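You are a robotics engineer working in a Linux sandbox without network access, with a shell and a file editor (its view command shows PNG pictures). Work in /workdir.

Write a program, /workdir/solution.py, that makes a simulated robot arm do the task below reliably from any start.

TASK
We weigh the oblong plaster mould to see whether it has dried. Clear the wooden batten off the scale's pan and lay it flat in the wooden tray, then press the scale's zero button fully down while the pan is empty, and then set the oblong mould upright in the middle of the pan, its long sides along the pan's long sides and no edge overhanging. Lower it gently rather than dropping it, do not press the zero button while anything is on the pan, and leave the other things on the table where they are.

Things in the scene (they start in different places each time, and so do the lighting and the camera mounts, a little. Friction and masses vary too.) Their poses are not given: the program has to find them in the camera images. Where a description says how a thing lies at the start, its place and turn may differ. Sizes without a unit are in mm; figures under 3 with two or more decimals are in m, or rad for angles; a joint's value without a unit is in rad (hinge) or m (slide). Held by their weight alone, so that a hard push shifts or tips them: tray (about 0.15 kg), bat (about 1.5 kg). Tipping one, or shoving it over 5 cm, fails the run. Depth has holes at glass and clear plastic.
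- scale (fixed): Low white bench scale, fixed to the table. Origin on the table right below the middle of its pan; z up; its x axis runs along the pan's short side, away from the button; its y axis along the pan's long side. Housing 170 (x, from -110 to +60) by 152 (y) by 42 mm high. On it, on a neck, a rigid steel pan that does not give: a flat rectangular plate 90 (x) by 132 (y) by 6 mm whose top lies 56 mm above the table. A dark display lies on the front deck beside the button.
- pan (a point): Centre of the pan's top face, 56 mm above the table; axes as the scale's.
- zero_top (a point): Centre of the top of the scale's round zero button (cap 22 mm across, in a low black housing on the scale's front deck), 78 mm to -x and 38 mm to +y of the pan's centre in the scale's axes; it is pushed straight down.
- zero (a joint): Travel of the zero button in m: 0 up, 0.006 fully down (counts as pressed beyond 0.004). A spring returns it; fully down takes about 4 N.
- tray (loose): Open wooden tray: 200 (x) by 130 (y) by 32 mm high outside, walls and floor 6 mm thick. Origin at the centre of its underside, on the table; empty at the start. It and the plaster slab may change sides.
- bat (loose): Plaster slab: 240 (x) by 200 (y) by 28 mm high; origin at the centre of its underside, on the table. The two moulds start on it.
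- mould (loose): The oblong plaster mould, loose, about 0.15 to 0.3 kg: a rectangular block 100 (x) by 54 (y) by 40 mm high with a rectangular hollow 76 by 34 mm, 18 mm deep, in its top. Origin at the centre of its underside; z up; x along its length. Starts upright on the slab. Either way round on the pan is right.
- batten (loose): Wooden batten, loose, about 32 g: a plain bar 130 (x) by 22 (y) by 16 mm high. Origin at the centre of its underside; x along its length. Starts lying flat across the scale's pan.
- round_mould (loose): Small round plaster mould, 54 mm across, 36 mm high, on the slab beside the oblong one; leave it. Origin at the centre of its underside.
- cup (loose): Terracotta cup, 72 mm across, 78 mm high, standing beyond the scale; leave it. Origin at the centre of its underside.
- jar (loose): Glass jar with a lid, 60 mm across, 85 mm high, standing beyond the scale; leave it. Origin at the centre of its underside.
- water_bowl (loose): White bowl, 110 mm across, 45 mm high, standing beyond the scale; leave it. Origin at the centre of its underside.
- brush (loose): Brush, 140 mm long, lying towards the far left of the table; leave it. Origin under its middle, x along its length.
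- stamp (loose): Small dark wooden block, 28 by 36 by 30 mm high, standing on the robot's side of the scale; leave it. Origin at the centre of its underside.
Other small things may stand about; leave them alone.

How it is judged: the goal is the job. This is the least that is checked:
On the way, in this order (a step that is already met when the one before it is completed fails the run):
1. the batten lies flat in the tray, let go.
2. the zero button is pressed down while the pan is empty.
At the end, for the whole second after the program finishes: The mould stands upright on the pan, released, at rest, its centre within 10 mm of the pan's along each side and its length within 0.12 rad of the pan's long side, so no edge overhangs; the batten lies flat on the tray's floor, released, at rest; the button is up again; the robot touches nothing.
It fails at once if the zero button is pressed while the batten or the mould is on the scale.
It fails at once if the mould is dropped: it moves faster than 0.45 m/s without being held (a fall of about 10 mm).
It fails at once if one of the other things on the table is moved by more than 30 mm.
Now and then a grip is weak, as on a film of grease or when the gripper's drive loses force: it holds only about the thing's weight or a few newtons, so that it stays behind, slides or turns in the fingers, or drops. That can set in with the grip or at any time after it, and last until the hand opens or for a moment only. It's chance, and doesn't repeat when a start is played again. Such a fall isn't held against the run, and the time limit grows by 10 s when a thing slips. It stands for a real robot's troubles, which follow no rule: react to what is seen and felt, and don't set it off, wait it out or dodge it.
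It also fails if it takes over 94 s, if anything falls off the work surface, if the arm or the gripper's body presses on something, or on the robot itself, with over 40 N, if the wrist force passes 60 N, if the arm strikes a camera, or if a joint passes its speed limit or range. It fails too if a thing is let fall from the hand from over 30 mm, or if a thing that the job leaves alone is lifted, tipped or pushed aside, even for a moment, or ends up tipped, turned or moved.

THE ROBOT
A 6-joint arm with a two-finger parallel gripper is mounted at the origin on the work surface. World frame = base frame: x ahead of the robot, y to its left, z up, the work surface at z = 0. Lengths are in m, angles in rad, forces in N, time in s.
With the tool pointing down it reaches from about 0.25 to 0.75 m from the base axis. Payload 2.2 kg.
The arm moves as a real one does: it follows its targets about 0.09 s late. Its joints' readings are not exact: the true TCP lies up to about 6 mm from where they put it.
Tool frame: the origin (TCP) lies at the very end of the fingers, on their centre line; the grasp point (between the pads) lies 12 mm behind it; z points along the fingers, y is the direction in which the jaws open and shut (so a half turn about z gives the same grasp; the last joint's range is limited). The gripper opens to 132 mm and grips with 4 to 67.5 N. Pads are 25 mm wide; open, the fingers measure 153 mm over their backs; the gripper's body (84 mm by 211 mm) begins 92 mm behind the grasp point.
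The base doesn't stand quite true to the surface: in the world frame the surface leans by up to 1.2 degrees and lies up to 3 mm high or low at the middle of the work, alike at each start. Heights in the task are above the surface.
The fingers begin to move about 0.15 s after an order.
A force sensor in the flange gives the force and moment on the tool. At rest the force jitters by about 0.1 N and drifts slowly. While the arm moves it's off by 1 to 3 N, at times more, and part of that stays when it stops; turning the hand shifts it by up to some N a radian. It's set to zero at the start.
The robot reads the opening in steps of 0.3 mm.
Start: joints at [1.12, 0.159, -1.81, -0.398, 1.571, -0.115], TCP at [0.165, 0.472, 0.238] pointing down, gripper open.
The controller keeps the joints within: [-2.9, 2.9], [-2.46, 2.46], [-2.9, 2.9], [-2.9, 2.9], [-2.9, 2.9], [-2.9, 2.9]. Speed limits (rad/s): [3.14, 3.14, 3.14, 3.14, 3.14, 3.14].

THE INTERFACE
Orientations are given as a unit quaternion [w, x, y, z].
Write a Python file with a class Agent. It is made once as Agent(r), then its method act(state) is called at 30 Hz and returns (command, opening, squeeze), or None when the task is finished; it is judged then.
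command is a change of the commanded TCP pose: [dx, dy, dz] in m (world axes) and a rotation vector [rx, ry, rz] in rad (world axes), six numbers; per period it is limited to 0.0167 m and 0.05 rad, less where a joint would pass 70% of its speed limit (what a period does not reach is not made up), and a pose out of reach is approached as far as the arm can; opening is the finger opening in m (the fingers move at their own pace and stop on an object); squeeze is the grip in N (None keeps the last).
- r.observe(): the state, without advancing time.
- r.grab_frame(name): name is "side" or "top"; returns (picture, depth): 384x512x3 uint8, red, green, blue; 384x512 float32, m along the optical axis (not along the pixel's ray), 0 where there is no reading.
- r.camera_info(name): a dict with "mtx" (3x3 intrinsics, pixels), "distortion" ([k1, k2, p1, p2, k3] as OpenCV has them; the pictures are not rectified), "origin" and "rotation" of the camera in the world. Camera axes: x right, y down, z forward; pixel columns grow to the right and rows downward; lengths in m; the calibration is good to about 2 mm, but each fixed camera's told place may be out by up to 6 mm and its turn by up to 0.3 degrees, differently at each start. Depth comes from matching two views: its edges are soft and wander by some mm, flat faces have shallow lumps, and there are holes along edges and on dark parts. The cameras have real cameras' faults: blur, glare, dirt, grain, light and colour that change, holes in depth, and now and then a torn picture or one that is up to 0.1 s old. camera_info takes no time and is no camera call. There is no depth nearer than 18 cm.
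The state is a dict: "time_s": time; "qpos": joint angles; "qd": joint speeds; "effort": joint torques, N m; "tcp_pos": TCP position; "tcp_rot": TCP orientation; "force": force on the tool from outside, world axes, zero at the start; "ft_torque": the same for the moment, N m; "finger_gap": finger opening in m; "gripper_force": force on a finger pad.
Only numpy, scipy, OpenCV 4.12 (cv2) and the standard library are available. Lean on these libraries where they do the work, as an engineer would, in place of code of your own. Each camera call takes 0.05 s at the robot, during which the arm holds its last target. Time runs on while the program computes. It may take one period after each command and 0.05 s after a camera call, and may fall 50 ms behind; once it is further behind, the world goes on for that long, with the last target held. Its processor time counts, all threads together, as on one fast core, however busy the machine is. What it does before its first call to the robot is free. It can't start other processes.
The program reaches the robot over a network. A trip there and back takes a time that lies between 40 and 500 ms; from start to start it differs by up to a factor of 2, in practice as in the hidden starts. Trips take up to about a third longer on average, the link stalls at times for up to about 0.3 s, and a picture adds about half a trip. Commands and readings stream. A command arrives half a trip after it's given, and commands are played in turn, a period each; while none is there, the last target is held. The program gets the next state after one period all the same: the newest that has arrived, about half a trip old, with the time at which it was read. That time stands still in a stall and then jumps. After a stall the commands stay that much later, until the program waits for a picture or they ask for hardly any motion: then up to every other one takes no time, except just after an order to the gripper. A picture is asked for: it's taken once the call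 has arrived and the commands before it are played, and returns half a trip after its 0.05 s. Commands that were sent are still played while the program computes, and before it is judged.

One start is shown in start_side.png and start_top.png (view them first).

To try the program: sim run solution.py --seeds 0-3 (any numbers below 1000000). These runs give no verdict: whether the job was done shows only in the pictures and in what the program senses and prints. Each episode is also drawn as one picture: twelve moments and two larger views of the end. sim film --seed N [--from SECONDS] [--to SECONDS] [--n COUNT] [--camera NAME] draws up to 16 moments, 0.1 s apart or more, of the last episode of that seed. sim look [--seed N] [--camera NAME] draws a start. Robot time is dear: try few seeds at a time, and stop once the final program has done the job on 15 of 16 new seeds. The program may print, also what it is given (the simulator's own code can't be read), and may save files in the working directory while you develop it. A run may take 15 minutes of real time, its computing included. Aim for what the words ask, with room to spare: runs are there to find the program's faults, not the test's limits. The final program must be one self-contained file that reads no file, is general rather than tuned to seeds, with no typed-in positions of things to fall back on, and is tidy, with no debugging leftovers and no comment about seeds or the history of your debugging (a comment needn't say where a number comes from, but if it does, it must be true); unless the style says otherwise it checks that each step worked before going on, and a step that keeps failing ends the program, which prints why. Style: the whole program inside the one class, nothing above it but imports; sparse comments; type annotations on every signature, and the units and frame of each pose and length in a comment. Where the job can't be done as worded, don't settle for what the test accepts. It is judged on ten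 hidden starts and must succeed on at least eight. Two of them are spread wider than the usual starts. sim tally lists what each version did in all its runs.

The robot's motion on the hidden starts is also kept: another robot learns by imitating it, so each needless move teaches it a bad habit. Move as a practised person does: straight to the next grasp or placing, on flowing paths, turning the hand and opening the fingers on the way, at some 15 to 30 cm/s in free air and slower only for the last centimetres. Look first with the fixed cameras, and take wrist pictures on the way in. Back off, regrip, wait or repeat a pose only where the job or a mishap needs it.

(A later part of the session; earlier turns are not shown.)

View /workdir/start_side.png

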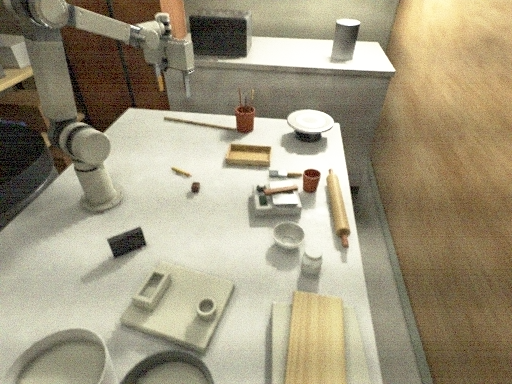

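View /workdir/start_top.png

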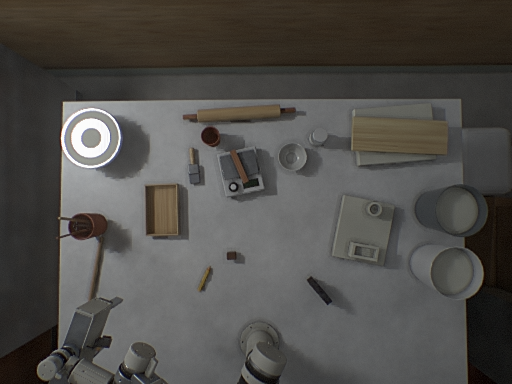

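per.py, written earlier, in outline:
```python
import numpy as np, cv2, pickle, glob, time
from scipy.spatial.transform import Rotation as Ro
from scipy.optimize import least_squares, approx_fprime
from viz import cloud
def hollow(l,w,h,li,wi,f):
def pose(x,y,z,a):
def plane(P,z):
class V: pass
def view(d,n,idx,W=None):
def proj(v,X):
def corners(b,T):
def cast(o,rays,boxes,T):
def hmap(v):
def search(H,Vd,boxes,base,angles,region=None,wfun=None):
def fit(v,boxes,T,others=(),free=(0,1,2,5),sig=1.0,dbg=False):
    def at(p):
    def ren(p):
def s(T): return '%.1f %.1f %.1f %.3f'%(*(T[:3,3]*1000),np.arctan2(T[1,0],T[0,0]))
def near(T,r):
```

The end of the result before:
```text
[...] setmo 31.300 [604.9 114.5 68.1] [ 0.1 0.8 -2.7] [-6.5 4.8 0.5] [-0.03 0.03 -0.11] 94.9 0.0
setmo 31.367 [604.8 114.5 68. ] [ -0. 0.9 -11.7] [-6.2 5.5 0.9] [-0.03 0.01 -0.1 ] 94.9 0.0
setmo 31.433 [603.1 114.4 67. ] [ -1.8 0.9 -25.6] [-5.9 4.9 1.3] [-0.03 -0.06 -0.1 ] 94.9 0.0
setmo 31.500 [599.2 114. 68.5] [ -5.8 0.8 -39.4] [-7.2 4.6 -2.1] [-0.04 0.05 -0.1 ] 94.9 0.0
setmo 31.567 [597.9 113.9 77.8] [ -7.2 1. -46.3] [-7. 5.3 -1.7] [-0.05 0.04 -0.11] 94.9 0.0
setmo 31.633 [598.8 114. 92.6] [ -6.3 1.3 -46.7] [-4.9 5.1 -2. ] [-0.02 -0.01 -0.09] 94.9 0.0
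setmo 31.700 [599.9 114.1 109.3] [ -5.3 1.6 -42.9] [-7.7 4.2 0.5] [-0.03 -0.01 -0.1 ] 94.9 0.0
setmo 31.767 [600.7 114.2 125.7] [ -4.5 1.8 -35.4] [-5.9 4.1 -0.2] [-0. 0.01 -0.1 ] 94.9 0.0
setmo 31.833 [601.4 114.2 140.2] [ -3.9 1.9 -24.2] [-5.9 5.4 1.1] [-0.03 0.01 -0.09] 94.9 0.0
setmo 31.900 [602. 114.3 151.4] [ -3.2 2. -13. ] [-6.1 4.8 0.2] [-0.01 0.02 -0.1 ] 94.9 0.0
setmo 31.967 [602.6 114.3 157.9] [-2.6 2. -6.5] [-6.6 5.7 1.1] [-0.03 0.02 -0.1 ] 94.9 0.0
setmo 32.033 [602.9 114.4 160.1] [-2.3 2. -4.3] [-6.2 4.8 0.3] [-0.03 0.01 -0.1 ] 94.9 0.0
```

```bash
cd /workdir; cat > t3.py <<'E'
from per import *
def tool(st,W):
    T=np.eye(4);T[:3,:3]=Ro.from_quat(st['tcp_rot'],scalar_first=True).as_matrix();T[:3,3]=st['tcp_pos'];return np.linalg.inv(W)@T
if __name__=='__main__':
  f=sorted(glob.glob('data/e_*'))[0]
  d=pickle.load(open(f,'rb'))
  rows=[];pl=[]
  for sh in [d['shots'][i] for i in (1,3,4,5,7)]:
    r=[];q=[]
    for n in('top','side'):
        v=view(sh,n,[0],d['W']); T=tool(sh['state'],d['W']); u=proj(v,(T[:3,3]+[0,0,.08])[None])[0].astype(int)
        sl=np.s_[u[1]-48:u[1]+48,u[0]-48:u[0]+48]
        h=cv2.applyColorMap(np.clip((v.P[...,2]+.015)/.36*255,0,255).astype(np.uint8),cv2.COLORMAP_TURBO); h[v.z==0]=0
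        r+=[cv2.resize(a[sl],None,fx=4,fy=4,interpolation=cv2.INTER_CUBIC) for a in(v.rgb[...,::-1],h)]
        q.append((v.P[v.z>0]-T[:3,3])@T[:3,:3])
    rows.append(np.hstack(r)); pl.append(q)
  cv2.imwrite('pics/g.png',np.vstack(rows))
  im=np.full((900,1800,3),255,np.uint8)
  for k,(a,b) in enumerate([(0,2),(1,2),(0,1)]):
    for g in range(-300,301,20):
        c=(200,200,200) if g%100 else (100,100,100)
        if abs(g)<=140: cv2.line(im,(300+600*k+2*g,0),(300+600*k+2*g,900),c)
        cv2.line(im,(600*k,(700 if k<2 else 400)+2*g),(600*k+600,(700 if k<2 else 400)+2*g),c)
    for q in pl:
      for P,c in zip(q,[(255,0,0),(0,0,255)]):
        P=P[(abs(P[:,0])<.07)&(abs(P[:,1])<.14)&(P[:,2]<-.03)&(P[:,2]>(-.33 if k<2 else -.2))&((k<2)|(P[:,2]<-.1))]
        for p in P: cv2.circle(im,(int(300+600*k+2000*p[a]),int((700 if k<2 else 400)+2000*p[b])),1,c,-1)
  cv2.imwrite('pics/g2.png',im)
E
python3 t3.py
```

View /workdir/pics/g.png

View /workdir/pics/g2.png

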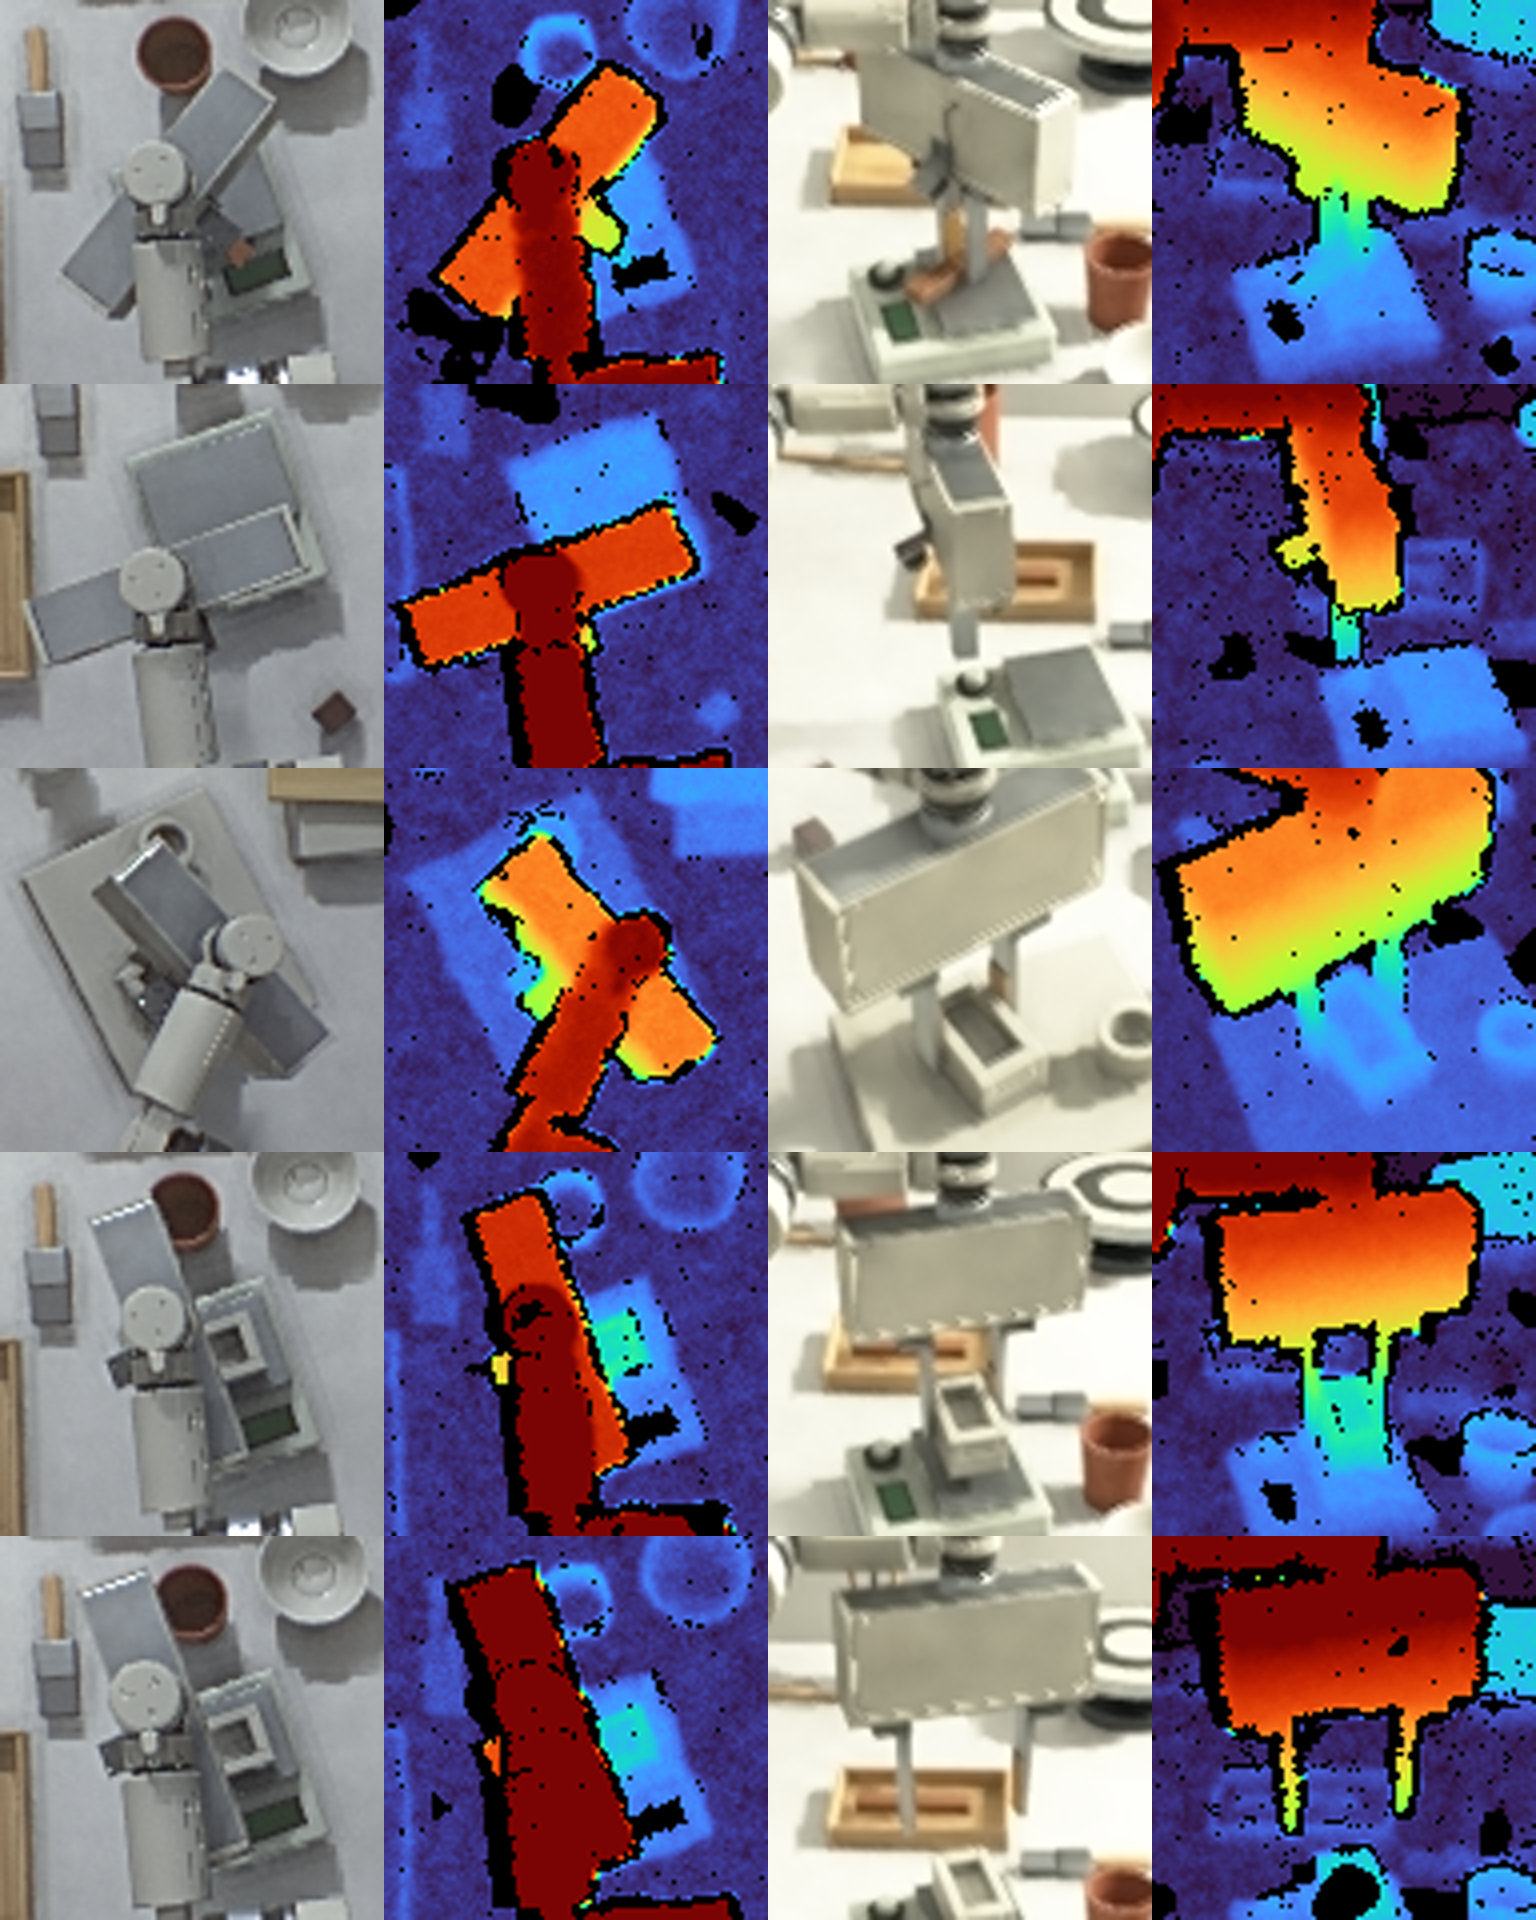

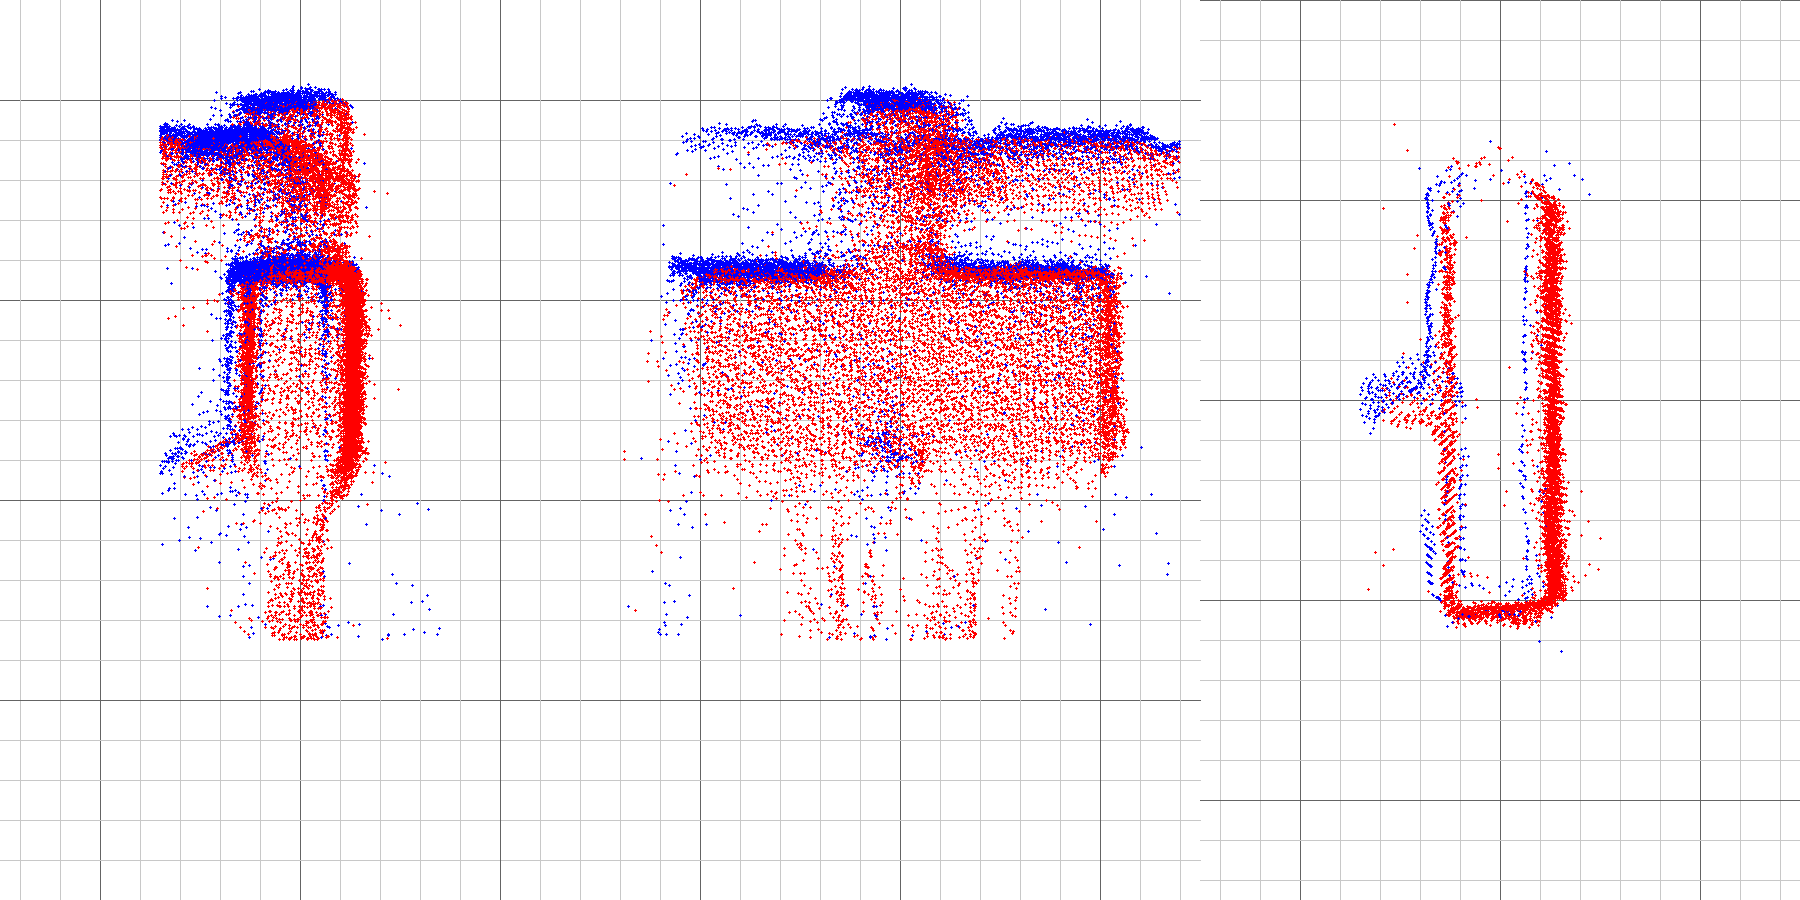

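```bash
cd /workdir; cat > t4.py <<'E'
from t3 import *
BODY=(-.026,.026,-.1055,.1055,-.214,-.112)
def sdf_fit(v,T,dims=False):
    b=np.array(BODY); c=(b[0::2]+b[1::2])/2; h=(b[1::2]-b[0::2])/2
    Q=(v.P[v.z>0]-T[:3,3])@T[:3,:3]-c
    Q=Q[(abs(Q)<h+.025).all(1)&(abs(Q[:,1])>.04)&(Q[:,2]<.03)]
    def f(p):
        q=abs(Q-p[:3])-h; return np.linalg.norm(np.maximum(q,0),axis=1)+np.minimum(q.max(1),0)
    r=least_squares(f,np.zeros(3),loss='cauchy',f_scale=.003,x_scale=.01)
    return T[:3,:3]@r.x*1000,len(Q)
def sil_fit(v,T):
    # top: coverage of the top face's plane
    o=(v.C[:3,3]-T[:3,3])@T[:3,:3]; u=proj(v,(T[:3,3]+[0,0,.2])[None])[0].astype(int); sl=np.s_[u[1]-45:u[1]+45,u[0]-45:u[0]+45]
    Q=((v.P[sl]-T[:3,3])@T[:3,:3]); z=v.z[sl]
    on=(z>0)&(abs(Q[...,2]-BODY[4])<.012)&(abs(Q[...,0])<.045)&(abs(Q[...,1])<.13)
    q=Q[on]; 
    e=[ (np.percentile(q[:,k],1.5)+np.percentile(q[:,k],98.5))/2 for k in (0,1)]
    return T[:3,:3]@np.r_[e,np.median(q[:,2])-BODY[4]]*1000
for f in sorted(glob.glob('data/e_*')):
    d=pickle.load(open(f,'rb')); sc,ba,tr,mo=d['obj']
    vs=view(d['d'],'side',[0],d['W']); s2,_=fit(vs,SCALE,sc,[(BATTEN,ba)]); s2,_=fit(vs,SCALE,s2,[(BATTEN,ba)]); dl=(s2-sc)[:3,3]; print(f,'side-top',dl*1000, 'scale',s(sc))
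    m2,_=fit(vs,MOULD,mo,[(FL,pose(0,0,.028,0))]); print('mould side-top',(m2-mo)[:3,3]*1000)
    for sh in d['shots']:
        T=tool(sh['state'],d['W']); vt=view(sh,'top',[0],d['W']); v=view(sh,'side',[0],d['W']); v.P-=dl; v.C[:3,3]-=dl
        a,n=sdf_fit(v,T); print('%7s'%sh['tag'],s(T),'side',a.round(1),n,'top',sil_fit(vt,T).round(1), 'topsdf',sdf_fit(vt,T)[0].round(1))
        if sh['tag'] in('carry2','setmo','end'):
            g=sh['state']['finger_gap']/2; T2=T.copy(); T2[:3,3]+=a/1000; H=[BODY,(-.0125,.0125,g,g+.0105,-.112,0),(-.0125,.0125,-g-.0105,-g,-.112,0)]
            M=sc@pose(0,0,.076 if sh['tag']=='carry2' else .056,np.pi/2)
            for k in range(2): M,e=fit(v,MOULD,M,[(SCALE,sc),(H,T2)])
            print('     mould in scale',s(np.linalg.inv(sc)@M),'tcp',s(np.linalg.inv(sc)@T2),e)
E
python3 t4.py
```

```text
data/e_0.49877.pkl side-top [  7.3441912  -15.35527414  -2.63545368] scale 604.3 115.6 -1.9 0.334
mould side-top [  6.47728209 -11.66003887  -2.02525926]
   toba 601.3 111.1 72.7 0.890 side [-6.7 14.4  0.6] 869 top [-6.8 11.5  2.2] topsdf [-7.1 14.7  2.7]
  close 601.3 113.2 61.3 0.892 side [-6.5 14.4  0.6] 867 top [-7.2 11.6  1.4] topsdf [-8.4 14.9  1.8]
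  setba 535.1 378.8 6.0 0.004 side [-11.1  11.7   0. ] 303 top [-7.   6.6  2.6] topsdf [-3.6  8.4  3.2]
  tobut 518.7 125.3 76.5 0.333 side [-6.1 13.5  2.1] 547 top [-6.5 11.   2.5] topsdf [-5.2 14.5  2.8]
 close2 569.3 -243.9 40.5 -0.886 side [-6.  17.1  2.2] 1690 top [-3.9 13.2  0. ] topsdf [-2.2  9.7  0.3]
 carry2 604.4 116.3 88.3 -1.236 side [-5.6 14.6  1.3] 1083 top [-4.9  9.5  2.1] topsdf [-4.5 13.5  2.4]
     mould in scale -1.5 4.4 78.7 1.422 tcp -0.2 16.2 91.5 -1.570 0.006952062006233887
  setmo 604.6 115.8 63.7 -1.236 side [-6.7 13.9  0.9] 1052 top [-4.3 11.1  1.9] topsdf [-5.6 13.5  2.3]
     mould in scale -1.4 4.1 58.3 1.543 tcp -1.4 15.4 66.5 -1.570 0.005816919175594025
    end 603.2 117.5 158.6 -1.235 side [-5.3 15.4  0.4] 1161 top [-6.4  9.5 -1.6] topsdf [-6.6 11.9 -1.3]
     mould in scale -1.5 5.0 57.8 1.546 tcp -0.4 18.4 161.0 -1.569 0.0059326632156318036
data/e_0.51616.pkl side-top [-4.66541488 -2.70416899 -4.3000324 ] scale 668.5 -122.0 -0.4 -0.340
mould side-top [-4.57786753 -3.32677997 -2.12838783]
   toba 661.5 -115.8 73.2 -0.192 side [3.3 4.6 4. ] 888 top [2.  6.1 3.1] topsdf [4.2 3.8 3.4]
  close 661.5 -115.1 56.7 -0.191 side [2.1 4.4 4.8] 856 top [2.4 5.7 3.2] topsdf [4.5 1.2 3.6]
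  setba 461.1 326.6 5.2 -0.243 side [-0.2  2.5  6.7] 531 top [4.3 1.6 4.7] topsdf [1.8 4.9 5.3]
  tobut 607.9 -60.7 75.7 -0.340 side [2.4 5.2 5.5] 914 top [3.  6.2 3.8] topsdf [5.4 4.7 4.1]
 close2 431.9 -372.1 40.5 -0.961 side [3.6 5.2 5.5] 2184 top [4.2 6.8 3.3] topsdf [2.7 1.4 3.7]
 carry2 668.7 -121.2 88.3 -1.910 side [2.2 6.7 4.2] 1505 top [3.6 2.8 1.8] topsdf [2.1 2.4 2.4]
     mould in scale -1.4 2.8 77.2 1.615 tcp -0.2 7.8 92.8 -1.570 0.005349611632965576
  setmo 668.9 -121.5 65.5 -1.910 side [1.4 7.1 4.3] 1432 top [4.6 4.6 1.8] topsdf [3.9 2.7 2.5]
     mould in scale 1.3 3.8 56.5 1.581 tcp -0.8 7.8 70.3 -1.570 0.005004205054988611
    end 668.0 -119.8 158.5 -1.910 side [3.2 5.7 3.7] 1793 top [ 6.4  5.7 -0.6] topsdf [ 2.9  3.1 -0.1]
     mould in scale 2.1 2.8 57.1 1.550 tcp 0.0 8.2 162.6 -1.570 0.004677215016867581
```

```bash
cd /workdir; cat > t5.py <<'E'
from t4 import *
print()
prof=[]
for f in sorted(glob.glob('data/g_*')):
    d=pickle.load(open(f,'rb')); v=view(d,'top',[0,1,2,3]); c,sc,tr,mo,ba=scene(v)
    sc,_=fit(v,SCALE,sc,[(BATTEN,ba)],free=(0,1,5)); ba,_=fit(v,BATTEN,ba,[(SCALE,sc)],free=(0,1,5))
    Q=(v.P[v.z>0]-sc[:3,3])@sc[:3,:3]; r=np.hypot(Q[:,0]+.078,Q[:,1]-.038)
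    print('button',[round(np.median(Q[(r>=a)&(r<a+.004),2])*1000) for a in np.arange(0,.03,.004)])
    P=v.P[v.z>0]
    for nm,m in [('bucket',(P[:,1]<-.45)&(P[:,0]>.1)&(P[:,0]<.7)&(P[:,2]>.1)),('pot',(P[:,1]>.45)&(P[:,0]>.33)&(P[:,0]<.6)&(P[:,2]>.08))]:
        print(nm,np.percentile(P[m],[1,99],axis=0).round(3).tolist())
    for n,idx in(('top',[0,1]),('side',[0,1])):
      w=view(d,n,idx); 
      o=[]
      for sg in(.5,.8,1.,1.3,1.7):
        S,e=fit(w,SCALE,sc,[(BATTEN,ba)],free=(0,1,5),sig=sg); S,e=fit(w,SCALE,S,[(BATTEN,ba)],free=(0,1,5),sig=sg); o.append('%s %.2f'%(s(S),e*1000))
      print(n,o)
    T=tool(d['state'],w.W); print('start-pose bias in side',sdf_fit(w,T))
E
python3 t5.py | tail -n 25
```

```text

button [68, 64, 59, 55, 50, 44, 41, 40]
bucket [[0.215, -0.754, 0.105], [0.586, -0.561, 0.163]]
pot [[0.396, 0.61, 0.081], [0.49, 0.714, 0.197]]
top ['605.0 115.3 0.0 0.334 3.63', '605.0 115.3 0.0 0.334 3.25', '605.0 115.3 0.0 0.334 3.20', '605.0 115.3 0.0 0.334 3.30', '604.9 115.4 0.0 0.336 3.71']
side ['610.2 101.8 0.0 0.323 5.83', '610.0 100.9 0.0 0.314 5.70', '610.3 100.7 0.0 0.308 5.74', '610.2 100.9 0.0 0.307 5.80', '610.3 101.0 0.0 0.297 6.08']
start-pose bias in side (array([ 2.92692318, -2.68415155, -2.82728093]), 578)
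button [60, 59, 55, 51, 47, 42, 42, 41]
bucket [[0.223, -0.767, 0.105], [0.595, -0.575, 0.163]]
pot [[0.41, 0.604, 0.08], [0.503, 0.724, 0.197]]
top ['650.9 65.5 0.0 -0.290 3.44', '650.8 65.5 0.0 -0.290 2.89', '650.9 65.5 0.0 -0.290 2.78', '650.8 65.5 0.0 -0.288 2.86', '650.9 65.5 0.0 -0.290 3.35']
side ['649.7 70.0 0.0 -0.293 4.67', '649.7 69.6 0.0 -0.294 4.66', '649.7 70.3 0.0 -0.289 4.64', '649.4 70.7 0.0 -0.283 4.72', '649.2 70.6 0.0 -0.281 5.04']
start-pose bias in side (array([-2.80816791,  4.78314847, -2.34682722]), 569)
button [65, 64, 59, 54, 50, 45, 44, 42]
bucket [[0.219, -0.764, 0.105], [0.593, -0.568, 0.162]]
pot [[0.411, 0.603, 0.081], [0.503, 0.708, 0.194]]
top ['668.3 -121.5 0.0 -0.336 3.37', '668.3 -121.9 0.0 -0.342 2.87', '668.3 -121.8 0.0 -0.341 2.78', '668.2 -121.9 0.0 -0.342 2.90', '668.2 -121.8 0.0 -0.341 3.39']
side ['664.2 -125.7 0.0 -0.345 4.22', '664.3 -125.8 0.0 -0.343 4.11', '664.3 -125.6 0.0 -0.341 4.09', '664.2 -125.7 0.0 -0.341 4.18', '664.2 -125.8 0.0 -0.339 4.45']
start-pose bias in side (array([-1.67963695,  1.3778075 ,  0.78388505]), 634)
button [64, 63, 59, 53, 49, 44, 42, 42]
bucket [[0.217, -0.772, 0.105], [0.592, -0.577, 0.163]]
pot [[0.406, 0.599, 0.08], [0.495, 0.71, 0.19]]
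top ['624.9 -78.6 0.0 0.061 3.70', '624.8 -78.6 0.0 0.063 3.17', '624.8 -78.6 0.0 0.063 3.05', '624.7 -78.6 0.0 0.063 3.06', '624.6 -78.7 0.0 0.062 3.34']
side ['628.1 -77.3 0.0 0.051 4.16', '628.3 -76.5 0.0 0.064 3.81', '628.2 -76.1 0.0 0.063 3.68', '628.3 -76.3 0.0 0.062 3.81', '627.8 -76.3 0.0 0.064 4.24']
start-pose bias in side (array([ 0.99800115,  2.46413125, -7.90793065]), 556)
```

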